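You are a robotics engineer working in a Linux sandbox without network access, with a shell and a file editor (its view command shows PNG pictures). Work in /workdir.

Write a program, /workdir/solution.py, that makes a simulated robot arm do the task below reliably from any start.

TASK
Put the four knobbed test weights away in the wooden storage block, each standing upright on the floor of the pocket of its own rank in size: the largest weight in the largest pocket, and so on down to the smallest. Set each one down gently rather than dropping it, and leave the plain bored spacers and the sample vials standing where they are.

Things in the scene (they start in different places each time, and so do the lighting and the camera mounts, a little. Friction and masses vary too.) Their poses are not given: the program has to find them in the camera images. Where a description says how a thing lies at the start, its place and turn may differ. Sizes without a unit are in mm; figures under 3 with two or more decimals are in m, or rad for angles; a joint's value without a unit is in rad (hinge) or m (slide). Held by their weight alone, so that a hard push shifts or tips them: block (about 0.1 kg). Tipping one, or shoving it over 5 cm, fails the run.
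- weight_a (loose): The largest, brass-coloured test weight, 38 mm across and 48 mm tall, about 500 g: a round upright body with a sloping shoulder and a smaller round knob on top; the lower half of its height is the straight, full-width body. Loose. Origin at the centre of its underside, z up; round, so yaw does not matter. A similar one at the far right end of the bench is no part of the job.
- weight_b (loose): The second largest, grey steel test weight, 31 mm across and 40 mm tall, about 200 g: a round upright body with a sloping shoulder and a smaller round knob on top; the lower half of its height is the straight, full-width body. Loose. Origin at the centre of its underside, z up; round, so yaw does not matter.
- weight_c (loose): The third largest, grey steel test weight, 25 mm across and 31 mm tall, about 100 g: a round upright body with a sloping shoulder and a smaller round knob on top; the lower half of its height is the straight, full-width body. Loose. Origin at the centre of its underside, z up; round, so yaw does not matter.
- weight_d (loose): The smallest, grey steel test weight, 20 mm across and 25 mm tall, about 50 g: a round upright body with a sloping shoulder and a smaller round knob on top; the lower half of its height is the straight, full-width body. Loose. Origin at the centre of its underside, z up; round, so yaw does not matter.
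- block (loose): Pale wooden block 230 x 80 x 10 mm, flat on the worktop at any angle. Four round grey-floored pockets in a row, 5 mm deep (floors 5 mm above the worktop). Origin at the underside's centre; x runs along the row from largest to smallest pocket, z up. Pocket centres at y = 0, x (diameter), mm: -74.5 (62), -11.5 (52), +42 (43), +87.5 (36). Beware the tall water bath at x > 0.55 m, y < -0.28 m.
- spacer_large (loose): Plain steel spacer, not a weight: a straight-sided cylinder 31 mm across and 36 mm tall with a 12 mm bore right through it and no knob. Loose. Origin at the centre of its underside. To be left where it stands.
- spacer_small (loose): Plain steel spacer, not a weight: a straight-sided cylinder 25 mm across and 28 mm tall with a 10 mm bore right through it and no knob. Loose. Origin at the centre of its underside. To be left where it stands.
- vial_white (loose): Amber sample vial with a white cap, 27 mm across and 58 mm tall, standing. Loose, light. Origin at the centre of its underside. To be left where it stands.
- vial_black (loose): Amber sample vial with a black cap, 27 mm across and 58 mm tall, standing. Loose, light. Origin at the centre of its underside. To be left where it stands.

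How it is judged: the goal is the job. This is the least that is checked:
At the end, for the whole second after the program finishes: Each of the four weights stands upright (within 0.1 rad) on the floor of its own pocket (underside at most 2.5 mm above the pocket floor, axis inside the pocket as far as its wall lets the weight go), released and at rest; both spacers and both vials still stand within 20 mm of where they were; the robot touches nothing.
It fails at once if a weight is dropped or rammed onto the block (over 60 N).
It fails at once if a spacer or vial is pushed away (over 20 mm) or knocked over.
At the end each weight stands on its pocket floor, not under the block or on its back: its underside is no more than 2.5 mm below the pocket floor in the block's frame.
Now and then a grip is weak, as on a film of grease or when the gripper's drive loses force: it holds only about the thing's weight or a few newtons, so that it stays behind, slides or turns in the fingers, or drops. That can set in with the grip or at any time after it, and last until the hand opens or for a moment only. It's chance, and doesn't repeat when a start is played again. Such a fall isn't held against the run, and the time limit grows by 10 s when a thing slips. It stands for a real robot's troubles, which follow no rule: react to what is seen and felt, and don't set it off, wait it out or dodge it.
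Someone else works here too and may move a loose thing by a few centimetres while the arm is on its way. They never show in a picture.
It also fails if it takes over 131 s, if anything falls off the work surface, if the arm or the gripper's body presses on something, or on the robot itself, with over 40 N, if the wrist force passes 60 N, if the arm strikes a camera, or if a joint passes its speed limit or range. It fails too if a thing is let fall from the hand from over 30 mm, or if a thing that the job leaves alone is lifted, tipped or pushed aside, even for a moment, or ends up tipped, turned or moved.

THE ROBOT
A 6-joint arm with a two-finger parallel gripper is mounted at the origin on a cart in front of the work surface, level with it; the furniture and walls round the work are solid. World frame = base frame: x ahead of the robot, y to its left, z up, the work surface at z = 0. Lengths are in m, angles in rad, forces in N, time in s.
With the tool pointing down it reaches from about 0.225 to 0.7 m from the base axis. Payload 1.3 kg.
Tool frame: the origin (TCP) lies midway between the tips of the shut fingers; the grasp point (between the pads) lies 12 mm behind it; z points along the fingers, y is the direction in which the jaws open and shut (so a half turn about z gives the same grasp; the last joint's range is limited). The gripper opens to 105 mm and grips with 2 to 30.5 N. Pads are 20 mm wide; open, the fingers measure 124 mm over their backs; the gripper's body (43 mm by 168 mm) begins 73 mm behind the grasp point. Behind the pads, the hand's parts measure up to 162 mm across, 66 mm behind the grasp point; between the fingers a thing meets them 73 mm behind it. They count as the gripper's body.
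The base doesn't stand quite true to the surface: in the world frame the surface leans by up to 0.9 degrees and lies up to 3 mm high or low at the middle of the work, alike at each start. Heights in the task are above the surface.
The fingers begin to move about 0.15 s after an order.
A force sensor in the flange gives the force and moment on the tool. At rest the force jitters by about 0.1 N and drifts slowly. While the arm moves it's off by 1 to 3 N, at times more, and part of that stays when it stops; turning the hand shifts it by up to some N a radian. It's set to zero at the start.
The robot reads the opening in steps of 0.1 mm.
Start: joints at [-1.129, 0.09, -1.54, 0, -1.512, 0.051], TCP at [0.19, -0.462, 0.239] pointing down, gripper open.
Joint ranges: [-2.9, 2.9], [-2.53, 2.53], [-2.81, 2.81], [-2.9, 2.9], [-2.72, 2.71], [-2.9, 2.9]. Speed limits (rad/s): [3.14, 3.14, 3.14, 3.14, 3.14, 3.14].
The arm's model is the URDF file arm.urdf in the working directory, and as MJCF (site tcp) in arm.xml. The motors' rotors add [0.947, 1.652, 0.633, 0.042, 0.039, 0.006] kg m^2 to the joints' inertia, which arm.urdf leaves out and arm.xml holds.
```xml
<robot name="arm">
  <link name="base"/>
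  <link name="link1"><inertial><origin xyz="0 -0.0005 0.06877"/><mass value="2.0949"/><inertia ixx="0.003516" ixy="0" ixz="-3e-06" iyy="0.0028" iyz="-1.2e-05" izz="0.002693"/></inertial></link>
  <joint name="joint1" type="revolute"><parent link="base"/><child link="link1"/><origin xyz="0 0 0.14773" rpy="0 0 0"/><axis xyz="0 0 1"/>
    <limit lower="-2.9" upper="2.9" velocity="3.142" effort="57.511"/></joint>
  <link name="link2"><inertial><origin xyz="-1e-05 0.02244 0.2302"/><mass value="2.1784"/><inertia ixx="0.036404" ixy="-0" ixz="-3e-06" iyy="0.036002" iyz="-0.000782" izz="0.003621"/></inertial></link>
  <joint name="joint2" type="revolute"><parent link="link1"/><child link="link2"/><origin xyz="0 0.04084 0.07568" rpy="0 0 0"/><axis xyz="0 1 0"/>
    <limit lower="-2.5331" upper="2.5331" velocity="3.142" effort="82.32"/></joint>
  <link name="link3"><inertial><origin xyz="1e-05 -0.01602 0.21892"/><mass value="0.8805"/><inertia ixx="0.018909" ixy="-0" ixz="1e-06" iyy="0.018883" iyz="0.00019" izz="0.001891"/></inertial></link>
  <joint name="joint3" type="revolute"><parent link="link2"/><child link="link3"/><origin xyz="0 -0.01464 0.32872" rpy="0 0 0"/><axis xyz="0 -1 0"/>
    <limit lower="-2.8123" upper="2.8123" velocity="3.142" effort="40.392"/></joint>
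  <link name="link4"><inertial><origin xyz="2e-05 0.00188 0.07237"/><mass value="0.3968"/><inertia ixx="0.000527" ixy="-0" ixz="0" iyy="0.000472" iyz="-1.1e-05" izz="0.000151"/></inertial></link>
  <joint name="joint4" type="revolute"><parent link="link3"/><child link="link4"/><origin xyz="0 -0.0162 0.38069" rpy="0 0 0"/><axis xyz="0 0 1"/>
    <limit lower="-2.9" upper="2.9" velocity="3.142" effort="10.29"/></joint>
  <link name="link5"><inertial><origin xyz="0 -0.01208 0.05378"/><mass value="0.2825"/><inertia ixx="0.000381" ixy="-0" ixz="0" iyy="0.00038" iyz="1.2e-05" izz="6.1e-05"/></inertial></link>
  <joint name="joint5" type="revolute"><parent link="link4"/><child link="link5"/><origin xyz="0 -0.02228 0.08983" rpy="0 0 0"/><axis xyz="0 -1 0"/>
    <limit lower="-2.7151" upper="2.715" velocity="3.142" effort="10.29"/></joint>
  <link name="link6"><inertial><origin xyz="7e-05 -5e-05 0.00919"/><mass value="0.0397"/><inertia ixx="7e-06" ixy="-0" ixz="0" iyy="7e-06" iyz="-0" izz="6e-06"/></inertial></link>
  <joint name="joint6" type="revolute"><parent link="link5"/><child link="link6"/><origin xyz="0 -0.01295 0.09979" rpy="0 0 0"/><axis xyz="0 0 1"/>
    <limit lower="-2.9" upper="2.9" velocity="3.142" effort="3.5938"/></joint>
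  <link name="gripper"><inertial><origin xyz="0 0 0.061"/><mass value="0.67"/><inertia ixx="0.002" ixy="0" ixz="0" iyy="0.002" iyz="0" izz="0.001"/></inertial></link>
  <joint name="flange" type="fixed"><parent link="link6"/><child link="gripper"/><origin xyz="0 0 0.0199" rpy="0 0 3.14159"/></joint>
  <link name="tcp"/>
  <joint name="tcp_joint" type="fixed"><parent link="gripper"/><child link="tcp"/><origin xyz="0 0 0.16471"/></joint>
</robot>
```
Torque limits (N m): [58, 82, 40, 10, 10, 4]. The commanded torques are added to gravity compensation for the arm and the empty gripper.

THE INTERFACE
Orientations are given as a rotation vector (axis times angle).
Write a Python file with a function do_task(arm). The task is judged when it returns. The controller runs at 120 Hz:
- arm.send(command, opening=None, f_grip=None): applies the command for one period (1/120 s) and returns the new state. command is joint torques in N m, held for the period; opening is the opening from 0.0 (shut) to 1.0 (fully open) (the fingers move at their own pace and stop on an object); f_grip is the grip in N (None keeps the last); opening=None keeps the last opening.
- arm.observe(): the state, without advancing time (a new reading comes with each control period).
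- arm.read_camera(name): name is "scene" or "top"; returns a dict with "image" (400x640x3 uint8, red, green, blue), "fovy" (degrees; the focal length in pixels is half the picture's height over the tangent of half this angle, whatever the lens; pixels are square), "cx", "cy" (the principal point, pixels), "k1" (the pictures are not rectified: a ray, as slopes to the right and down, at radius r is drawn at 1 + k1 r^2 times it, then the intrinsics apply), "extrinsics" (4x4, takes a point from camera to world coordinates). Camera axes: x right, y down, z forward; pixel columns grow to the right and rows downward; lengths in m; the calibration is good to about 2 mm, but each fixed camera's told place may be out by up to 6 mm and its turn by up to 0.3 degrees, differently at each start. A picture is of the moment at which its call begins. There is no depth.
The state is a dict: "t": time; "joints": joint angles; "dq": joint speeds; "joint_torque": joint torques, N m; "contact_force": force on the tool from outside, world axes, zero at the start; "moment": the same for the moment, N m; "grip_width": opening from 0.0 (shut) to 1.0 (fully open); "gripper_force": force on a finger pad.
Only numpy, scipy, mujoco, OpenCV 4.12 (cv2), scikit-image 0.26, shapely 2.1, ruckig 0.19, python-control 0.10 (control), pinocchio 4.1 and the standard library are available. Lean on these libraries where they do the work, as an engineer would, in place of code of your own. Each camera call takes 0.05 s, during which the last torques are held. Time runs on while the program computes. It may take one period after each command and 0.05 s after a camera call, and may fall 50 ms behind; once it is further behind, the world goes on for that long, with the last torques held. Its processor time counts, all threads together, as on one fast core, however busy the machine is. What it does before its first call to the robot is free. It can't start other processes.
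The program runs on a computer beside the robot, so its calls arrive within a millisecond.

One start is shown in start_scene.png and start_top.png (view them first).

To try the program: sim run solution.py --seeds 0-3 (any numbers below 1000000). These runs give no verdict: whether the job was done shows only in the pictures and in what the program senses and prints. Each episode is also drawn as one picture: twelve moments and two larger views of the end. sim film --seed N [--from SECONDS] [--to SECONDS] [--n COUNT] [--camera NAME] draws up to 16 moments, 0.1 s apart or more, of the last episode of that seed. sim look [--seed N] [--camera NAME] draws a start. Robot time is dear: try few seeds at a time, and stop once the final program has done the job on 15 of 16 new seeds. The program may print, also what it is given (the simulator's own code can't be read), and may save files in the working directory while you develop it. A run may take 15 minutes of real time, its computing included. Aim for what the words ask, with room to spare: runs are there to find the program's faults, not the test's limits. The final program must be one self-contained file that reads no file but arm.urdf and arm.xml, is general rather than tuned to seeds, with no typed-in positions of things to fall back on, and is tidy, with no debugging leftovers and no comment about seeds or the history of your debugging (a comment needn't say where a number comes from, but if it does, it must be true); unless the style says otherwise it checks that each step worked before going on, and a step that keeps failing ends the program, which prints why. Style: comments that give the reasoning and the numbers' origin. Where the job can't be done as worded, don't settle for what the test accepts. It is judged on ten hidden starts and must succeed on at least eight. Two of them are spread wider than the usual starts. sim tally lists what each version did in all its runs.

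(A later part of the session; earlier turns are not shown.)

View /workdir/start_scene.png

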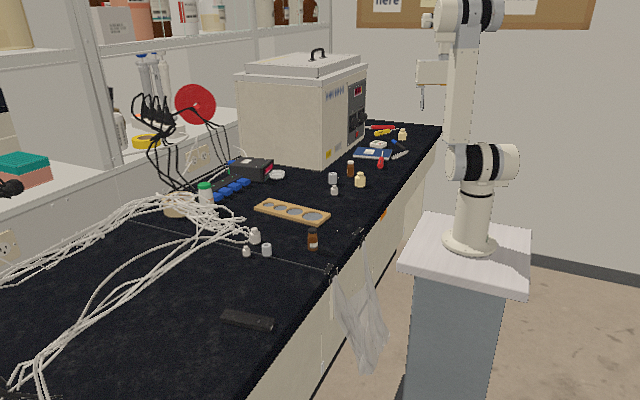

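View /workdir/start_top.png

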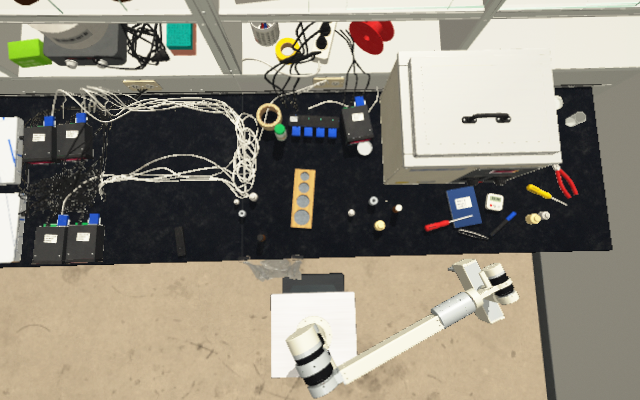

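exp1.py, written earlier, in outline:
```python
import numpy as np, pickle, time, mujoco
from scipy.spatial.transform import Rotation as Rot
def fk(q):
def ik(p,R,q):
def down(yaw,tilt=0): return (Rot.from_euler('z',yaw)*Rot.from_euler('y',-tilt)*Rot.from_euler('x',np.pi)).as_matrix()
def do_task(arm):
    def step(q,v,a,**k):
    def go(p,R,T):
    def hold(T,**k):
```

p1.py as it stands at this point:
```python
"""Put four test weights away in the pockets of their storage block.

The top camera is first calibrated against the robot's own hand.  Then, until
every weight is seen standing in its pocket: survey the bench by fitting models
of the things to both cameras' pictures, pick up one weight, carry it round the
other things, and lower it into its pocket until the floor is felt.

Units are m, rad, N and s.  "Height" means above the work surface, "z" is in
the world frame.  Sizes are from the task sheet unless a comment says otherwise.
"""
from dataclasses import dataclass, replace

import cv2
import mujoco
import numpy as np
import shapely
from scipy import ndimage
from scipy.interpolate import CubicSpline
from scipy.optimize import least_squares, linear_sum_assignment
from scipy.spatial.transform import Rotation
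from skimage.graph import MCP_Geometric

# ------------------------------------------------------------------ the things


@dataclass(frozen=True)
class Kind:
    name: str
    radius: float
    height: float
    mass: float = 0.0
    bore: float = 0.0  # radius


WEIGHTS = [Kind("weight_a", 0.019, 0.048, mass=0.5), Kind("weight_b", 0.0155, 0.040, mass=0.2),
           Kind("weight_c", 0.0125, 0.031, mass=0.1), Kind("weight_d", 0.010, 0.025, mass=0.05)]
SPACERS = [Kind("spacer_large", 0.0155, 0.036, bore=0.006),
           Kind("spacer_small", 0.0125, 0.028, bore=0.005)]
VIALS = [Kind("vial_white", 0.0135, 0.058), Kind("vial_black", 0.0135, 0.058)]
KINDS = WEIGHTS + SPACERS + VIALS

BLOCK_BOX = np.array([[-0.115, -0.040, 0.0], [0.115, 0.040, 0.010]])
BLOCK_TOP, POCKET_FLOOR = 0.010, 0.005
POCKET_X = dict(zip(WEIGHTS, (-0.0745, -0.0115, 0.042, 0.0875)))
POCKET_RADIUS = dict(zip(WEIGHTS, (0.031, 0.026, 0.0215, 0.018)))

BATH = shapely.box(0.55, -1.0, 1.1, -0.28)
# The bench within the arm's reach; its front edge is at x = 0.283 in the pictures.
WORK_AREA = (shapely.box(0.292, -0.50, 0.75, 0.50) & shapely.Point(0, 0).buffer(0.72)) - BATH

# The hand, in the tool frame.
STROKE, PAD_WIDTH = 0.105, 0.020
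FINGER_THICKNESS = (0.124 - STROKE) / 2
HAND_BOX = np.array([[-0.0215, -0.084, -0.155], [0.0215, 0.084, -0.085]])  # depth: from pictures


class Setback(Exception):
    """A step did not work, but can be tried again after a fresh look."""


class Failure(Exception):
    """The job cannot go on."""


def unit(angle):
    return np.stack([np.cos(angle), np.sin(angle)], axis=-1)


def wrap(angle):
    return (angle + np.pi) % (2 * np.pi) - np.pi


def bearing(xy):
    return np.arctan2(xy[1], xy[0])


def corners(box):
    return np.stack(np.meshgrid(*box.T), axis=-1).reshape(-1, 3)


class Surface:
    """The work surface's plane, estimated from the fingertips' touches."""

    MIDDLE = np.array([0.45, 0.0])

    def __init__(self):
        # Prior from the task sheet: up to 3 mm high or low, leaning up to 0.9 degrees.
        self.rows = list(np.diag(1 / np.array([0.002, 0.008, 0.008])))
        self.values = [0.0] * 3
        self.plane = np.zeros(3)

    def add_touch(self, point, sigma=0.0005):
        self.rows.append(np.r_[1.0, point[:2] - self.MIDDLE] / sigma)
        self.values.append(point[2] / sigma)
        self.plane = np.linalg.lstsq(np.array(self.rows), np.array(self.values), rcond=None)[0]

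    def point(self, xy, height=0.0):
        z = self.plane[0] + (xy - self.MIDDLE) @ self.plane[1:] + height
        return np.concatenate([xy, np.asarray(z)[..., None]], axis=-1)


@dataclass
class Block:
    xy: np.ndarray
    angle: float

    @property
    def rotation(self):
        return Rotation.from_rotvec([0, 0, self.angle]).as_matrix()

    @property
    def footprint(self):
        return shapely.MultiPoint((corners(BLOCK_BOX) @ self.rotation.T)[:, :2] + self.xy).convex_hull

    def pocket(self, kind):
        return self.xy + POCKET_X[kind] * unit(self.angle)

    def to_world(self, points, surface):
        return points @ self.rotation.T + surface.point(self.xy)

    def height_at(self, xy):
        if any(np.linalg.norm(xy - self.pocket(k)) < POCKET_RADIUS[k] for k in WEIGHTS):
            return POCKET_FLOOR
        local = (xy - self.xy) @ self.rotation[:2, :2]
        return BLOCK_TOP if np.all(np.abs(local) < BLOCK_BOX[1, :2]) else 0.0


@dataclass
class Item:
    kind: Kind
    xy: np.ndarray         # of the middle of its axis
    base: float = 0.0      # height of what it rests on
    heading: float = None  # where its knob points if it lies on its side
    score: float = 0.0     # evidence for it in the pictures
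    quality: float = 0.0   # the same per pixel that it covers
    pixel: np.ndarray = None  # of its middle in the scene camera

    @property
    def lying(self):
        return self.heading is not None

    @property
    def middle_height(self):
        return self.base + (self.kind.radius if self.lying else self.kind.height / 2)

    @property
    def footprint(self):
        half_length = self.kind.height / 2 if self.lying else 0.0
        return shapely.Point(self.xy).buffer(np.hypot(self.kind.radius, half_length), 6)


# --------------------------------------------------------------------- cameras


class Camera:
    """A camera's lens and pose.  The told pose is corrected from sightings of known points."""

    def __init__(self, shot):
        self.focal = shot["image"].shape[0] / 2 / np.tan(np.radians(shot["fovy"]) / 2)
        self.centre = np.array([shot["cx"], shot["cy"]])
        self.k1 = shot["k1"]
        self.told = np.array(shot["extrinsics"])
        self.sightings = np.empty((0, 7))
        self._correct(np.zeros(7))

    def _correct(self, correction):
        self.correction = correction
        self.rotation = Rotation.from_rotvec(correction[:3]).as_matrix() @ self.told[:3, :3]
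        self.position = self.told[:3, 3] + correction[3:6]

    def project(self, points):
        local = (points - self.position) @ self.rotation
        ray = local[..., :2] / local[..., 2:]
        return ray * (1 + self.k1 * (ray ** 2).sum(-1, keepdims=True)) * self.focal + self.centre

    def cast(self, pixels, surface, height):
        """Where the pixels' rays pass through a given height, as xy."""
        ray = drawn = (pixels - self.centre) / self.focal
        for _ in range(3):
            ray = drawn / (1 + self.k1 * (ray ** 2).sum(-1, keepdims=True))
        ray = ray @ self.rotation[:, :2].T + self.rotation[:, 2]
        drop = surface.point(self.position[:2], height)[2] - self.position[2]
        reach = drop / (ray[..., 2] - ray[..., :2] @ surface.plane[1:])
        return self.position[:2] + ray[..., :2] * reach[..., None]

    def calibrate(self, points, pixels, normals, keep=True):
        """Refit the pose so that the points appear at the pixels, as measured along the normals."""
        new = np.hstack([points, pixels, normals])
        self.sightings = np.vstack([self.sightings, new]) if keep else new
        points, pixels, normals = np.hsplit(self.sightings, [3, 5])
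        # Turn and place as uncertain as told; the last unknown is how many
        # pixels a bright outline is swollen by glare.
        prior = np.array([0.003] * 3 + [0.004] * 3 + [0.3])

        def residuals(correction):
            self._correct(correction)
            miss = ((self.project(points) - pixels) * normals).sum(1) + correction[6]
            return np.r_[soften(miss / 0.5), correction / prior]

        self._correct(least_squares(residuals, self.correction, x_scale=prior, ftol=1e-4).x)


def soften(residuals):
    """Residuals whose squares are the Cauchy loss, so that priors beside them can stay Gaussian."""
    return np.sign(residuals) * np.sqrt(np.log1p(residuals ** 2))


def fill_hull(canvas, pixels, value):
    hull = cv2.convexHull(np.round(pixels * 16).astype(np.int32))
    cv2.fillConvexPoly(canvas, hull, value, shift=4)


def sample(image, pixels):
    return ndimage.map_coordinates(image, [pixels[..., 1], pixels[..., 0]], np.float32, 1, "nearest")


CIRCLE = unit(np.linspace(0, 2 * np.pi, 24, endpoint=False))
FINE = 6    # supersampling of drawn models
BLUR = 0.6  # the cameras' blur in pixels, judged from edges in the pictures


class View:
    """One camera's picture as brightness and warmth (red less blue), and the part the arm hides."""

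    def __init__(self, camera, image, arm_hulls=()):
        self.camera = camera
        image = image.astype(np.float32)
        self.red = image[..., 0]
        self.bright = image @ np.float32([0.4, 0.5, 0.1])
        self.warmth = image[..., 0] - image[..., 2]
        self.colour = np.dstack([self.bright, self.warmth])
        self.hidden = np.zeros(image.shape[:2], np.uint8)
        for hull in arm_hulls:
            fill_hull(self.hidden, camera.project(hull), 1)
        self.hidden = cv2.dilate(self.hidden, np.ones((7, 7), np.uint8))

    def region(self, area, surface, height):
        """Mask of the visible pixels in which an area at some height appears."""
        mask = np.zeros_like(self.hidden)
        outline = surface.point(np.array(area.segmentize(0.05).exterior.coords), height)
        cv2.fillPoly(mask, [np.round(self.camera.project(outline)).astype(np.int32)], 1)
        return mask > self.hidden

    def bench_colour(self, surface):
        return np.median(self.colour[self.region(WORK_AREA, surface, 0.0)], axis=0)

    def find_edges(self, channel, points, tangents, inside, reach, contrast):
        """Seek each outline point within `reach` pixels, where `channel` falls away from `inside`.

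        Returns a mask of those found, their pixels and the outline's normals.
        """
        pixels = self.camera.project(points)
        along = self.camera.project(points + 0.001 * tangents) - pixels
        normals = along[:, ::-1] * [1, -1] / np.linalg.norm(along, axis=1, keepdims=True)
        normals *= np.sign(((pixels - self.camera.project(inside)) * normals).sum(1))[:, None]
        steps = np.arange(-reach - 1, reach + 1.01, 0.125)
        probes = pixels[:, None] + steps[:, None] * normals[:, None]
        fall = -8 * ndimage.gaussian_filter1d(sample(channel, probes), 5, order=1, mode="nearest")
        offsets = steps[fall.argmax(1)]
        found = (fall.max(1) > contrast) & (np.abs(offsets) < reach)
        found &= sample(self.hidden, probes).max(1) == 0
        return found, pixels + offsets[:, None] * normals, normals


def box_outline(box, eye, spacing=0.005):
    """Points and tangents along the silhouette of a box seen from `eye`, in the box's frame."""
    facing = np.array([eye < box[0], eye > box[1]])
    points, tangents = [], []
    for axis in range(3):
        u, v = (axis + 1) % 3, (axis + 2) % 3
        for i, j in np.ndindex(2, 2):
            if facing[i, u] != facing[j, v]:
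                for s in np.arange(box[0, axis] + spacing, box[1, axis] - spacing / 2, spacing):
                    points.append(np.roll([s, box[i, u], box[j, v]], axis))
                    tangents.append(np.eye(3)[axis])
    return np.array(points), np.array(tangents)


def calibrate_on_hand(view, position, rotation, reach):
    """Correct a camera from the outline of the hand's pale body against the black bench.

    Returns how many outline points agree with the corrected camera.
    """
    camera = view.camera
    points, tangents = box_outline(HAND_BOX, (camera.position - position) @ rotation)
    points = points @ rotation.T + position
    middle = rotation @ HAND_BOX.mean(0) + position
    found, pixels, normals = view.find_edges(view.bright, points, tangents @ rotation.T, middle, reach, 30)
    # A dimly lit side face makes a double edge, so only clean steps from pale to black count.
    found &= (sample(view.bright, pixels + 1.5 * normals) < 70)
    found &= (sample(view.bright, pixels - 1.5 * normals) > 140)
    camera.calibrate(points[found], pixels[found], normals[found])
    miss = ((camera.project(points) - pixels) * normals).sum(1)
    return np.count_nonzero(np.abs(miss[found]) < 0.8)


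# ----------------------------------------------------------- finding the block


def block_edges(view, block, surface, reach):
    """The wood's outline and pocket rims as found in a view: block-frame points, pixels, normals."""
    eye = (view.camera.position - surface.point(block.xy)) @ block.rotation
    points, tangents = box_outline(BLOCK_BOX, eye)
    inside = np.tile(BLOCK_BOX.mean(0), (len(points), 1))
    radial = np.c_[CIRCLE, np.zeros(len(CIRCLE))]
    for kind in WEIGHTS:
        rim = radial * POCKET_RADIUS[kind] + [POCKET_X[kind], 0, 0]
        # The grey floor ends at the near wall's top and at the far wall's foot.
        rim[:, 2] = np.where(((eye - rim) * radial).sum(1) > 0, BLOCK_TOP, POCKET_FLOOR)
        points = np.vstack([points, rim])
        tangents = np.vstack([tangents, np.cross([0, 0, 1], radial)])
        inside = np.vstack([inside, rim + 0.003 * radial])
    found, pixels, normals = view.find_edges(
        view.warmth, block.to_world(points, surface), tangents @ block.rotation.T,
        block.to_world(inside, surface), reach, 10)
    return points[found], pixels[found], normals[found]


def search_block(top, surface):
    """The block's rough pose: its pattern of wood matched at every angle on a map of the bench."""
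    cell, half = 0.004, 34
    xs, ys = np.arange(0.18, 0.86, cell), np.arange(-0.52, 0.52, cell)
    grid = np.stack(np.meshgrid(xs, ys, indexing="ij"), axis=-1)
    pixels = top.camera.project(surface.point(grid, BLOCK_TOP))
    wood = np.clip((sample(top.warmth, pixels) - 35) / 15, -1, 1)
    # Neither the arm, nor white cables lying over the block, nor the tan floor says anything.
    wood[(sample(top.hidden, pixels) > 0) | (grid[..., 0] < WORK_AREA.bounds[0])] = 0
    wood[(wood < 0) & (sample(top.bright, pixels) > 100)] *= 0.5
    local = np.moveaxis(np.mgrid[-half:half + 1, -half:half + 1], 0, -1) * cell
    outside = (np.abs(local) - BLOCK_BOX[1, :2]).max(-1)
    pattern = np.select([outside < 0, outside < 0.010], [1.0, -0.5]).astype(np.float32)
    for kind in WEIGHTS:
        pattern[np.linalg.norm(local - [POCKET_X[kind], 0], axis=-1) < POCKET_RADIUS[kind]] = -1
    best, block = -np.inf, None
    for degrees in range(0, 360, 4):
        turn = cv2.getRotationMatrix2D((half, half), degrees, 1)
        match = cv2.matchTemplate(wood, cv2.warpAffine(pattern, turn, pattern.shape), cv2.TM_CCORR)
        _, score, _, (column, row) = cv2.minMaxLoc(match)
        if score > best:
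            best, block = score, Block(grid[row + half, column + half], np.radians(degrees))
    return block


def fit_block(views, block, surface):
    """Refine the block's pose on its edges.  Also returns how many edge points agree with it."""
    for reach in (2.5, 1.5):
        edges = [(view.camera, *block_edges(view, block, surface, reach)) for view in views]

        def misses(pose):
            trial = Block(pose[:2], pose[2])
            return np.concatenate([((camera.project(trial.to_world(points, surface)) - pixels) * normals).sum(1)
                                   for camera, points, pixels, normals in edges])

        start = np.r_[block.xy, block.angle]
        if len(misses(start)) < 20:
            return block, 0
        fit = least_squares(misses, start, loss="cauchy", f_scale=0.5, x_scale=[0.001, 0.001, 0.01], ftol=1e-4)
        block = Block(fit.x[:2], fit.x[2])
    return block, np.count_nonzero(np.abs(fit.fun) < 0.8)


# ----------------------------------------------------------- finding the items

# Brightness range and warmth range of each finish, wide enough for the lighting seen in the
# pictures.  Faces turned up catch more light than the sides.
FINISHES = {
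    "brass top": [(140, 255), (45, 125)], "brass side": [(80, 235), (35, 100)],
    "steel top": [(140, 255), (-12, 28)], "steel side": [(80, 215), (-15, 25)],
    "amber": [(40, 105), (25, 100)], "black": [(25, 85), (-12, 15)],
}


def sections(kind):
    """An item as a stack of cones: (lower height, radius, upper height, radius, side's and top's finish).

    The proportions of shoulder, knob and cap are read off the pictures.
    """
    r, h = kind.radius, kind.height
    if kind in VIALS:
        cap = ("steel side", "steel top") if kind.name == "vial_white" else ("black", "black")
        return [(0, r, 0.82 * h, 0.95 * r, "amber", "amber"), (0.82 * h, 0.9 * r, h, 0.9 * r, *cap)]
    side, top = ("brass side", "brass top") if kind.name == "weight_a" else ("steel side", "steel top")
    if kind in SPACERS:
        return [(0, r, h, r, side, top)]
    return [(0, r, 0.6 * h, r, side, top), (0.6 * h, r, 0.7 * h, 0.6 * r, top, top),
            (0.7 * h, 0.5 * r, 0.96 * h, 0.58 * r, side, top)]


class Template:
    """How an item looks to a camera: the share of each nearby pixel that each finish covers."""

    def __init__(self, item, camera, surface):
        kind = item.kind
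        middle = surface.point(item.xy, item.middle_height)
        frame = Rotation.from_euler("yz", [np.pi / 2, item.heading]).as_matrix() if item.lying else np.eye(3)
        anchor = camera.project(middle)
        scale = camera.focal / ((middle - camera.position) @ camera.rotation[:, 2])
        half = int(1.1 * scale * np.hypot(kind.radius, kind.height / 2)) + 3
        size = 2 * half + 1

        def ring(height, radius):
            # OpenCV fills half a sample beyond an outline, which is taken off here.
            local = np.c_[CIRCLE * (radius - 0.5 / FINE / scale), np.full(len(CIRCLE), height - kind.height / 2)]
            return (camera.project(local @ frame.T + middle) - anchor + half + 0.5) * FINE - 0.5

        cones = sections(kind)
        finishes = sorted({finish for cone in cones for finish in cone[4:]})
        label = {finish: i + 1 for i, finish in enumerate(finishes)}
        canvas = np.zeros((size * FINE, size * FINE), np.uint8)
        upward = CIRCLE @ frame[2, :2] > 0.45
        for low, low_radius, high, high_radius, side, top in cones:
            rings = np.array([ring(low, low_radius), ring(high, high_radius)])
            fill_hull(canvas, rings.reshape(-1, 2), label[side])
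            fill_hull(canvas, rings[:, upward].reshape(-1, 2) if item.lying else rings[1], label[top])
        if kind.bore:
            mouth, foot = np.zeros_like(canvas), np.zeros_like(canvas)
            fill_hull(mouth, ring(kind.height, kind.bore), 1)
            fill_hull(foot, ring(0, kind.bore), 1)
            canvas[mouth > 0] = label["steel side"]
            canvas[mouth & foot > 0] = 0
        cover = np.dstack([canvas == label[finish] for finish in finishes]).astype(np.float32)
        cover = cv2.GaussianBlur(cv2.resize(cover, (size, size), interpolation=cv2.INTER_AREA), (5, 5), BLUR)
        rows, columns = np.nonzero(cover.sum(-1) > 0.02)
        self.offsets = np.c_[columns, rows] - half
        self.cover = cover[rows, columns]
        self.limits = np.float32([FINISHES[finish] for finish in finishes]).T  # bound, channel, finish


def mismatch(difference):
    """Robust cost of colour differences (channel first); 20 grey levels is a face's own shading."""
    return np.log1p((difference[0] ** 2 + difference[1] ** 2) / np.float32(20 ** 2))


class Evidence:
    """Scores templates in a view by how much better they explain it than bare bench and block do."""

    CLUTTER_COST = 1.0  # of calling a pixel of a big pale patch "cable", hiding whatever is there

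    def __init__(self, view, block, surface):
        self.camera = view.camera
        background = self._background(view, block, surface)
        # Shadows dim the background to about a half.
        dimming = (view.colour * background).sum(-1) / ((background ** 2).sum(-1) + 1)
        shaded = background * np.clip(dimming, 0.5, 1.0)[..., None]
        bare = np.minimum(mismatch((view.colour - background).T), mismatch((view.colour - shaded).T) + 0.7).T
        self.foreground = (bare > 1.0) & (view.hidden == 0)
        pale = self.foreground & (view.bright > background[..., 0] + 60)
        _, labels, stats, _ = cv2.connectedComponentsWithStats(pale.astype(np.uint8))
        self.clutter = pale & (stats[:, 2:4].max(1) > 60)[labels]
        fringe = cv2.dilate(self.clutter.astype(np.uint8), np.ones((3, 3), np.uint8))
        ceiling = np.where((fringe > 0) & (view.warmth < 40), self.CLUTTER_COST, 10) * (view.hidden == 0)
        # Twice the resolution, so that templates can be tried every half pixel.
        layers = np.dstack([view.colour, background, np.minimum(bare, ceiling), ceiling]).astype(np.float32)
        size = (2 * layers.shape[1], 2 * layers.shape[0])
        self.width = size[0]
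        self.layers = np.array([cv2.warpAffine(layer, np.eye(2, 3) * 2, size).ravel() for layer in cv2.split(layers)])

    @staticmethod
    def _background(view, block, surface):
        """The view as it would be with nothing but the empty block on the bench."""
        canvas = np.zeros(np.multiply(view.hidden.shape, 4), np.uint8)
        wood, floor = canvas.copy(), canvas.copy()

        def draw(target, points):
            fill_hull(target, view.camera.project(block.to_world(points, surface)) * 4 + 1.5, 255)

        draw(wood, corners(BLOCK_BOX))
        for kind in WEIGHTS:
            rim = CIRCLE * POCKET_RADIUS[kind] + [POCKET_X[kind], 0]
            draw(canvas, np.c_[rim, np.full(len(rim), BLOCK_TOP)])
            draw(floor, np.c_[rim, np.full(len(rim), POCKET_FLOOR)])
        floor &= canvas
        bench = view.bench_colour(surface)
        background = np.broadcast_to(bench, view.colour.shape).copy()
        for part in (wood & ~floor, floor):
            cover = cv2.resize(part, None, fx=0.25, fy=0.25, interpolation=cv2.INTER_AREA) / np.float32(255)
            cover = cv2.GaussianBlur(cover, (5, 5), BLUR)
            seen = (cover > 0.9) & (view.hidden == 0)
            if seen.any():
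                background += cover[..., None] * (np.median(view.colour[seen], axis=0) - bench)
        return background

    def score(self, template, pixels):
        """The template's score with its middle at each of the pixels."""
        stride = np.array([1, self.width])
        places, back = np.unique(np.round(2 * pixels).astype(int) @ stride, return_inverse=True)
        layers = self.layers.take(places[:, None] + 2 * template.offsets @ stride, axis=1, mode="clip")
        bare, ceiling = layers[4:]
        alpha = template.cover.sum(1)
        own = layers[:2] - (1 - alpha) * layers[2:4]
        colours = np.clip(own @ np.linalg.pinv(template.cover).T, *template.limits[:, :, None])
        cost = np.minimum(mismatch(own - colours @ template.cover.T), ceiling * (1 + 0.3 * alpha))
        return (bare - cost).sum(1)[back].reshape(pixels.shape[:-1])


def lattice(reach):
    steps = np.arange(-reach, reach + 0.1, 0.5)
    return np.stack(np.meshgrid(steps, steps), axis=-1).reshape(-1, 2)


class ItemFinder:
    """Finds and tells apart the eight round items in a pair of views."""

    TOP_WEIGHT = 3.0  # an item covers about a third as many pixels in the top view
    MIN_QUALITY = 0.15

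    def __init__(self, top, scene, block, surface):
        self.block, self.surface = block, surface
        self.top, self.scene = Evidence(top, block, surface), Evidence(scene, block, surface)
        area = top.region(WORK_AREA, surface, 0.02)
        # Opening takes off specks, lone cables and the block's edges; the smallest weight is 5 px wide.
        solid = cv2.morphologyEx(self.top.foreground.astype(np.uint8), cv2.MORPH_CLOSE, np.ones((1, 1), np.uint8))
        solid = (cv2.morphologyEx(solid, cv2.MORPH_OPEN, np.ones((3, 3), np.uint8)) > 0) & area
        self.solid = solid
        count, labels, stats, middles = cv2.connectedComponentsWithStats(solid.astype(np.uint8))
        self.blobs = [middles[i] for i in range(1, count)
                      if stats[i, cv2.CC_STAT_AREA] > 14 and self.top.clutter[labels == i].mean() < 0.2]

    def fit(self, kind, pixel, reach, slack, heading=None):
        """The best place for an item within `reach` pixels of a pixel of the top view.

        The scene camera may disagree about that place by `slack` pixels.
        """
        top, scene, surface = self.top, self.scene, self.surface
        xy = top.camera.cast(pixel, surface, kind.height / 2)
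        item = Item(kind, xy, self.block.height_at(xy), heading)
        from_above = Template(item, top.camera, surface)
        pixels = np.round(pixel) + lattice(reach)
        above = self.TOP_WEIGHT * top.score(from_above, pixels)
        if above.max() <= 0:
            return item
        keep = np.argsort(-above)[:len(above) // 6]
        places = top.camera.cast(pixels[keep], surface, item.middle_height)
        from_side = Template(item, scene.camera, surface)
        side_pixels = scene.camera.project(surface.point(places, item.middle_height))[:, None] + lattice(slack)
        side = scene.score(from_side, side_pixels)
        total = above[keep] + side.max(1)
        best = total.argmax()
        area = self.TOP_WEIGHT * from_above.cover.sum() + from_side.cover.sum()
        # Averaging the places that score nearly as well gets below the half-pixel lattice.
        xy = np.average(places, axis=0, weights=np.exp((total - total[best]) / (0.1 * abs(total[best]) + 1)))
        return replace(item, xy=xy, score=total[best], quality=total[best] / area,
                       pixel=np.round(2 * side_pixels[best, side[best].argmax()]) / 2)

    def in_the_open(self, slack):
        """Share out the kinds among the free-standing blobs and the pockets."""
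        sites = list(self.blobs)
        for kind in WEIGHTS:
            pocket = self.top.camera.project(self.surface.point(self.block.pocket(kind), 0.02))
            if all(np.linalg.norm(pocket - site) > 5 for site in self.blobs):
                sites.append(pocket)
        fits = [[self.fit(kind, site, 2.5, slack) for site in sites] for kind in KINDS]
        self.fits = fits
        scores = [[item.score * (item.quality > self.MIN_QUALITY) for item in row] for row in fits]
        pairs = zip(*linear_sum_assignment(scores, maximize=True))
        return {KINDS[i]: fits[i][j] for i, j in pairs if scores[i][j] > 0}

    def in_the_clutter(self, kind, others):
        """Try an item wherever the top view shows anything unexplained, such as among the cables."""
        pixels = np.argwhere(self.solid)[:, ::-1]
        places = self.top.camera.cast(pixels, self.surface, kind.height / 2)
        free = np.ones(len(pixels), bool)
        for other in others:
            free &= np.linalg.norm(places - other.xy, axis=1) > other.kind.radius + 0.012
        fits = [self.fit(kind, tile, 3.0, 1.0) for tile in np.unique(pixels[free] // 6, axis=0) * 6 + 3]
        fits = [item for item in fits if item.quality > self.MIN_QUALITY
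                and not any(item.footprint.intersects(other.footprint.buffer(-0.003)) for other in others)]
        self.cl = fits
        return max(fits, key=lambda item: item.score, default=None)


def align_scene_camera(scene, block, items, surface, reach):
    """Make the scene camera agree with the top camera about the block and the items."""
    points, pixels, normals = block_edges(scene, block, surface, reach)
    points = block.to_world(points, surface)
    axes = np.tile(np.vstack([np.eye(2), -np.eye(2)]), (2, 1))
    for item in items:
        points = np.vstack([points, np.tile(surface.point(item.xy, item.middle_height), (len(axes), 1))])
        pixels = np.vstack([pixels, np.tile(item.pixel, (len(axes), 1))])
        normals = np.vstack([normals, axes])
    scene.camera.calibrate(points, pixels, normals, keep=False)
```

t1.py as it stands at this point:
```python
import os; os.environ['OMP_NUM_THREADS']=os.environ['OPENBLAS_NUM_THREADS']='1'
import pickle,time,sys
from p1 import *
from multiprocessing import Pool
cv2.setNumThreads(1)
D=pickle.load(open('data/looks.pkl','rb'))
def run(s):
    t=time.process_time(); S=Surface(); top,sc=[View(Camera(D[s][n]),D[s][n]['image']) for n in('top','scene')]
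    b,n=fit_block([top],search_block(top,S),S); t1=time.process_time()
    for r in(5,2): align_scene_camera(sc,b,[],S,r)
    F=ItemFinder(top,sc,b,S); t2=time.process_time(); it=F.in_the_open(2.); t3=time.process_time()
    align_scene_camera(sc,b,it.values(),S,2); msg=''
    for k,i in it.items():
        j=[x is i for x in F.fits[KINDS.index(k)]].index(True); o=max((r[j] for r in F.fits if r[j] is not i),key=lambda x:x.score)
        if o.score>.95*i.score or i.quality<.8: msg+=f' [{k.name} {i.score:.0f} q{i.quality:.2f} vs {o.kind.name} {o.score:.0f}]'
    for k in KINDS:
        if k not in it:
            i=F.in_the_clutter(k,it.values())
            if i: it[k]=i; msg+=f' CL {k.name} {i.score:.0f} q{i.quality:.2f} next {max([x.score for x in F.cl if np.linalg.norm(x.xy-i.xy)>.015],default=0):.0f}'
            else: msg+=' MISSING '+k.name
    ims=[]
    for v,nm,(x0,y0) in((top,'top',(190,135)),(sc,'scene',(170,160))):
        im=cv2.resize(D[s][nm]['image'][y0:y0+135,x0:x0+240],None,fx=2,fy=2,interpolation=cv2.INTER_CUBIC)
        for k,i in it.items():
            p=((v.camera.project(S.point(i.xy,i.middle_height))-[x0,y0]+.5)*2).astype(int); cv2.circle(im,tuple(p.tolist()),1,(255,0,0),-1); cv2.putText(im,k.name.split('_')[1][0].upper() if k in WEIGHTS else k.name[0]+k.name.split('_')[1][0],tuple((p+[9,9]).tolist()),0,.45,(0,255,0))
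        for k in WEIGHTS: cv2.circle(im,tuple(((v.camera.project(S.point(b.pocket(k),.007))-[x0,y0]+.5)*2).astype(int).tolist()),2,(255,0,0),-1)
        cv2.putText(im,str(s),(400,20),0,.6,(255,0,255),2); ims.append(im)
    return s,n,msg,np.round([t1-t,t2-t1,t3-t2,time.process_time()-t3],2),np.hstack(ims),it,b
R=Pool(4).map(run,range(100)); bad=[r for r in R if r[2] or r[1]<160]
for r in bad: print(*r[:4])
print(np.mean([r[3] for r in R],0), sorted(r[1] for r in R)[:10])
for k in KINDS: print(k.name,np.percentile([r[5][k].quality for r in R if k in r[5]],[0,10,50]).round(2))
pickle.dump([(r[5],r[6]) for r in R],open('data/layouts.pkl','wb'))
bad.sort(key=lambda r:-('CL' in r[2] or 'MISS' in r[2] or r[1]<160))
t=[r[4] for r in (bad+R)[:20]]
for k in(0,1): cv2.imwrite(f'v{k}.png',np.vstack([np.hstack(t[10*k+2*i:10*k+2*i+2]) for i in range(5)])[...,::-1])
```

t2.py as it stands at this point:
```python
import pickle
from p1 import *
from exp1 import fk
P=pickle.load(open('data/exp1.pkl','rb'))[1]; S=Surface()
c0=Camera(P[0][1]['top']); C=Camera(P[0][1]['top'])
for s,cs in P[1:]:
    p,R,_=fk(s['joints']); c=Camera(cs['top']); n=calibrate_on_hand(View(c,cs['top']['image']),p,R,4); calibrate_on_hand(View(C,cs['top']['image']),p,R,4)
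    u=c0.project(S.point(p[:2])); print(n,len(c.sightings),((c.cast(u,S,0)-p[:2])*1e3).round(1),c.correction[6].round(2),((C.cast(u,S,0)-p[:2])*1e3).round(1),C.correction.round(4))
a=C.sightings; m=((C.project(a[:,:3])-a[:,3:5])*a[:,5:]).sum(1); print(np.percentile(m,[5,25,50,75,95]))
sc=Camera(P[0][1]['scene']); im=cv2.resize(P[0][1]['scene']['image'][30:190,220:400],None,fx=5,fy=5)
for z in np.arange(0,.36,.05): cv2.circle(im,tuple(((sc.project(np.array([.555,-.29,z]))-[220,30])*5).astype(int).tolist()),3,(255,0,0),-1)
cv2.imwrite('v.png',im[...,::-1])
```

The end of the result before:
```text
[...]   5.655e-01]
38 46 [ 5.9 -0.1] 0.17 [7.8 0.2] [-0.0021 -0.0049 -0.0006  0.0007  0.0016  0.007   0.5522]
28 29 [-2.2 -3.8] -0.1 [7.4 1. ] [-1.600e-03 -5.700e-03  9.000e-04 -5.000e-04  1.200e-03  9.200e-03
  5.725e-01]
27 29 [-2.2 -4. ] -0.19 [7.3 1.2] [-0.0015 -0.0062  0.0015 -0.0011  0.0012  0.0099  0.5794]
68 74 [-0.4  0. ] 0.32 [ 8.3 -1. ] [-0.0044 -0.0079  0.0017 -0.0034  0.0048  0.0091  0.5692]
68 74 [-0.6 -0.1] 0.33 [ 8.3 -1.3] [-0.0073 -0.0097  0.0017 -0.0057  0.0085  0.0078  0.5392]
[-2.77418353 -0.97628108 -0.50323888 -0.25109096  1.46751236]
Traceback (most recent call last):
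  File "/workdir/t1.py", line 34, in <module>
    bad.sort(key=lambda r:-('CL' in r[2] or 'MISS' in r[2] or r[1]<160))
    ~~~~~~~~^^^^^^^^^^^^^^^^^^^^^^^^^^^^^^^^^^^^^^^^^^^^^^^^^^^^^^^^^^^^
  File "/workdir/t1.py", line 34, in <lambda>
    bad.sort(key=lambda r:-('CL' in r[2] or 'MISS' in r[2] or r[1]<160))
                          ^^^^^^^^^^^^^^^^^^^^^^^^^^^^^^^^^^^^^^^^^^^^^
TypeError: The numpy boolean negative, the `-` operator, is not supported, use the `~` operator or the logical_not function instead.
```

```bash
cd /workdir; python3 - <<'E'
s=open('p1.py').read()
s=s.replace("""        solid = cv2.morphologyEx(self.top.foreground.astype(np.uint8), cv2.MORPH_CLOSE, np.ones((1, 1), np.uint8))
""","""        solid = remove_small_holes(self.top.foreground, 10).astype(np.uint8)
""").replace("import MCP_Geometric\n","import MCP_Geometric\nfrom skimage.morphology import remove_small_holes\n").replace("foreground, 10)","foreground, max_size=9)")
open('p1.py','w').write(s)
s=open('t1.py').read()
s=s.replace("-('CL'","-int('CL'").replace("o.score>.95*i.score or","(o.score>.97*i.score and not(k in VIALS and o.kind in VIALS)) or").replace("print(*r[:4])","print(*r[:3])")
s=s.replace("    for k in KINDS:\n        if k not in it","""    for col in zip(*F.fits):
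        o=max(col,key=lambda x:x.score)
        if o.quality>.3 and not any(x is y for x in col for y in it.values()): msg+=f' X {o.kind.name} {o.xy.round(2)} q{o.quality:.1f}'
    for k in KINDS:
        if k not in it""")
open('t1.py','w').write(s)
E
python3 t1.py | tail -60
cat > t3.py <<'E'
import pickle
from p1 import *
from exp1 import fk
P=pickle.load(open('data/exp1.pkl','rb'))[1]; t=[]
for n in('top','scene'):
  for s,cs in P[1::2]:
    p,R,_=fk(s['joints']); c=Camera(cs[n]); pts=corners(HAND_BOX)@R.T+p; u,v=c.project(pts.mean(0)).astype(int)-48
    im=cv2.resize(cs[n]['image'][v:v+96,u:u+96],None,fx=5,fy=5,interpolation=cv2.INTER_NEAREST)
    for q in c.project(np.vstack([pts,box_outline(HAND_BOX,(c.position-p)@R)[0]@R.T+p])): cv2.circle(im,tuple(((q-[u,v]+.5)*5).astype(int).tolist()),1,(255,0,0),-1)
    t.append(im)
cv2.imwrite('v2.png',np.vstack([np.hstack(t[4*i:4*i+4]) for i in range(3)])[...,::-1])
E
python3 t3.py
```

View /workdir/v2.png

View /workdir/v.png

```text
48 218  [spacer_small 769 q3.99 vs spacer_large 976] X vial_white [ 0.39 -0.46] q1.3 X spacer_small [ 0.35 -0.3 ] q3.3
49 218  [weight_b 788 q2.81 vs spacer_large 920] [weight_c 691 q3.80 vs weight_b 922] [weight_d 605 q3.68 vs weight_c 815]
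50 218  X vial_black [0.46 0.31] q1.0 X vial_white [ 0.39 -0.46] q1.3
51 218  X spacer_large [ 0.47 -0.21] q3.3 X vial_white [ 0.39 -0.46] q1.0
52 218  [weight_c 910 q3.60 vs spacer_small 947] [spacer_small 780 q3.98 vs spacer_large 1057] X weight_c [ 0.46 -0.31] q4.0 X vial_white [ 0.39 -0.47] q1.4 X spacer_small [0.6  0.16] q0.4
53 218  X spacer_large [ 0.69 -0.22] q3.2 X vial_black [ 0.48 -0.29] q1.4
55 218  [weight_c 710 q4.02 vs spacer_large 1035] [weight_d 480 q4.07 vs weight_c 639] X vial_white [ 0.39 -0.46] q1.3
56 218  X vial_white [ 0.39 -0.46] q1.5
57 218  [weight_c 697 q3.93 vs spacer_large 985] [weight_d 492 q4.31 vs weight_c 687] X weight_d [ 0.51 -0.34] q4.0
58 218  [weight_a 745 q1.83 vs spacer_large 1047] [weight_c 507 q2.86 vs vial_white 497]
59 218  X spacer_large [ 0.36 -0.28] q3.0 X vial_black [ 0.33 -0.2 ] q1.2
60 218  [weight_c 598 q3.32 vs spacer_small 686] [spacer_small 792 q3.98 vs spacer_large 1022] X vial_white [ 0.39 -0.46] q1.2
61 218  [weight_d 458 q4.05 vs spacer_large 1083] X vial_white [ 0.39 -0.46] q1.4 X weight_d [ 0.32 -0.34] q3.5
62 218  [spacer_small 798 q4.04 vs spacer_large 992] X spacer_small [ 0.44 -0.19] q3.8
63 209  [weight_b 820 q2.95 vs spacer_large 909] X weight_d [0.59 0.21] q0.6
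64 218  [weight_a 651 q1.59 vs spacer_large 980] [weight_c 717 q4.07 vs vial_white 757] X vial_black [ 0.48 -0.3 ] q1.1
65 218  [weight_b 861 q3.08 vs spacer_large 969]
66 214  [weight_b 855 q3.18 vs spacer_large 1007] X vial_black [ 0.53 -0.42] q0.4 X vial_black [ 0.49 -0.23] q1.4
67 218  [weight_b 764 q1.95 vs spacer_large 875] X vial_white [ 0.39 -0.46] q1.3
68 218  [weight_c 673 q3.92 vs spacer_large 990] [weight_d 460 q4.20 vs weight_c 614] X vial_white [ 0.39 -0.46] q1.4 X weight_d [ 0.37 -0.34] q3.6
69 218  X spacer_large [ 0.38 -0.31] q3.0 X weight_d [0.29 0.06] q0.3
70 198  [weight_c 692 q3.96 vs spacer_large 1049] [weight_d 598 q4.17 vs weight_c 822] X vial_black [ 0.39 -0.46] q1.2 X weight_d [ 0.31 -0.32] q3.3 X spacer_large [0.68 0.2 ] q0.4 X weight_d [0.65 0.15] q0.4
71 218  [weight_a 714 q1.75 vs spacer_large 1041]
72 218  [weight_b 966 q3.58 vs spacer_large 1070] [spacer_small 707 q3.76 vs weight_b 889]
73 218  [weight_a 777 q1.90 vs spacer_large 1068] X vial_black [0.4  0.25] q1.0
74 216  [weight_b 1015 q3.58 vs spacer_large 1136] [weight_d 508 q4.23 vs weight_b 990] X weight_d [ 0.43 -0.33] q3.7 X vial_white [ 0.39 -0.46] q1.4
75 218  [spacer_small 792 q4.08 vs spacer_large 1083] X spacer_small [ 0.49 -0.29] q3.3 X vial_white [ 0.39 -0.46] q1.4
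76 216  [spacer_small 802 q4.02 vs spacer_large 1022] X spacer_small [ 0.5  -0.24] q3.6 X vial_white [ 0.39 -0.46] q1.5
77 218  [weight_a 325 q0.78 vs vial_white 432]
78 214  [spacer_small 779 q3.98 vs spacer_large 1005] X spacer_small [0.46 0.23] q2.7 X vial_black [ 0.35 -0.25] q1.1
79 218  [weight_d 454 q4.02 vs spacer_large 1049] X weight_d [ 0.4  -0.32] q3.4
80 218  [weight_c 700 q3.95 vs spacer_large 1105] [weight_d 494 q4.15 vs weight_c 663] X weight_d [ 0.53 -0.26] q4.0 X vial_black [ 0.39 -0.37] q1.2
81 218  [weight_b 954 q3.51 vs spacer_large 1061] [weight_c 717 q4.05 vs weight_b 983] [weight_d 479 q4.20 vs weight_c 665] X weight_d [0.57 0.15] q2.4
82 218  [spacer_small 785 q4.05 vs spacer_large 978] X vial_white [ 0.39 -0.46] q1.3 X spacer_small [ 0.37 -0.34] q3.2 X weight_d [0.63 0.15] q0.4
83 218  [weight_b 891 q3.15 vs spacer_large 1013] [vial_white 687 q2.09 vs weight_b 1007]
84 217  [weight_d 471 q2.95 vs spacer_small 796] [spacer_small 800 q4.00 vs spacer_large 1034] X weight_d [ 0.42 -0.27] q3.9 X vial_white [ 0.39 -0.46] q1.3
85 218  [weight_c 689 q3.87 vs spacer_large 1095] [weight_d 481 q4.09 vs weight_c 628] X weight_d [ 0.47 -0.21] q3.6 X weight_d [0.64 0.14] q0.3
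86 218  [weight_d 373 q3.26 vs spacer_small 605] [spacer_small 790 q3.99 vs spacer_large 1073]
87 217  [weight_c 712 q4.09 vs spacer_large 1109] [weight_d 485 q4.34 vs weight_c 663] X vial_black [ 0.45 -0.26] q1.3 X weight_d [ 0.35 -0.38] q3.7
88 218  [spacer_small 770 q3.92 vs spacer_large 1074] X spacer_small [ 0.46 -0.26] q3.5 X vial_black [ 0.4  -0.23] q1.3
89 218  [weight_c 526 q2.90 vs spacer_small 540] [spacer_small 784 q4.02 vs spacer_large 1001] X vial_white [ 0.39 -0.46] q1.4
90 218  X weight_d [0.56 0.02] q0.9 X weight_c [ 0.52 -0.01] q0.8 X weight_d [ 0.44 -0.1 ] q0.6 X spacer_large [ 0.39 -0.23] q2.9
91 212  X spacer_large [ 0.43 -0.27] q3.4 X vial_white [ 0.39 -0.46] q1.3
92 218  [spacer_small 777 q4.00 vs spacer_large 977] X vial_black [ 0.45 -0.21] q1.3 X weight_d [0.29 0.06] q0.4
93 218  [weight_c 645 q3.77 vs spacer_large 1006]
94 218  X spacer_large [ 0.39 -0.34] q3.4
95 210  [spacer_small 795 q3.97 vs spacer_large 1078] X vial_white [ 0.39 -0.46] q1.3 X spacer_small [ 0.38 -0.31] q3.3 X weight_d [0.64 0.16] q0.6
96 218  [weight_a 684 q1.70 vs spacer_large 988] X vial_white [ 0.39 -0.47] q1.4
97 218  [spacer_small 766 q3.93 vs spacer_large 1067] X spacer_small [ 0.47 -0.3 ] q3.4 X vial_white [ 0.39 -0.46] q1.4
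98 218  [spacer_small 752 q3.86 vs spacer_large 1006] X vial_white [ 0.39 -0.46] q1.2 X spacer_small [ 0.33 -0.26] q3.1
99 218  [weight_a 552 q1.38 vs spacer_large 949] X vial_white [ 0.39 -0.46] q1.3
[0.0947 0.1925 0.2324 0.0101] [np.int64(189), np.int64(198), np.int64(207), np.int64(209), np.int64(210), np.int64(212), np.int64(214), np.int64(214), np.int64(214), np.int64(215)]
weight_a [0.78 2.91 3.7 ]
weight_b [1.95 3.13 3.46]
weight_c [2.76 3.26 3.63]
weight_d [2.95 3.28 3.74]
spacer_large [2.02 2.88 3.27]
spacer_small [2.69 2.92 3.54]
vial_white [1.77 2.2  2.67]
vial_black [0.98 1.12 1.27]
```

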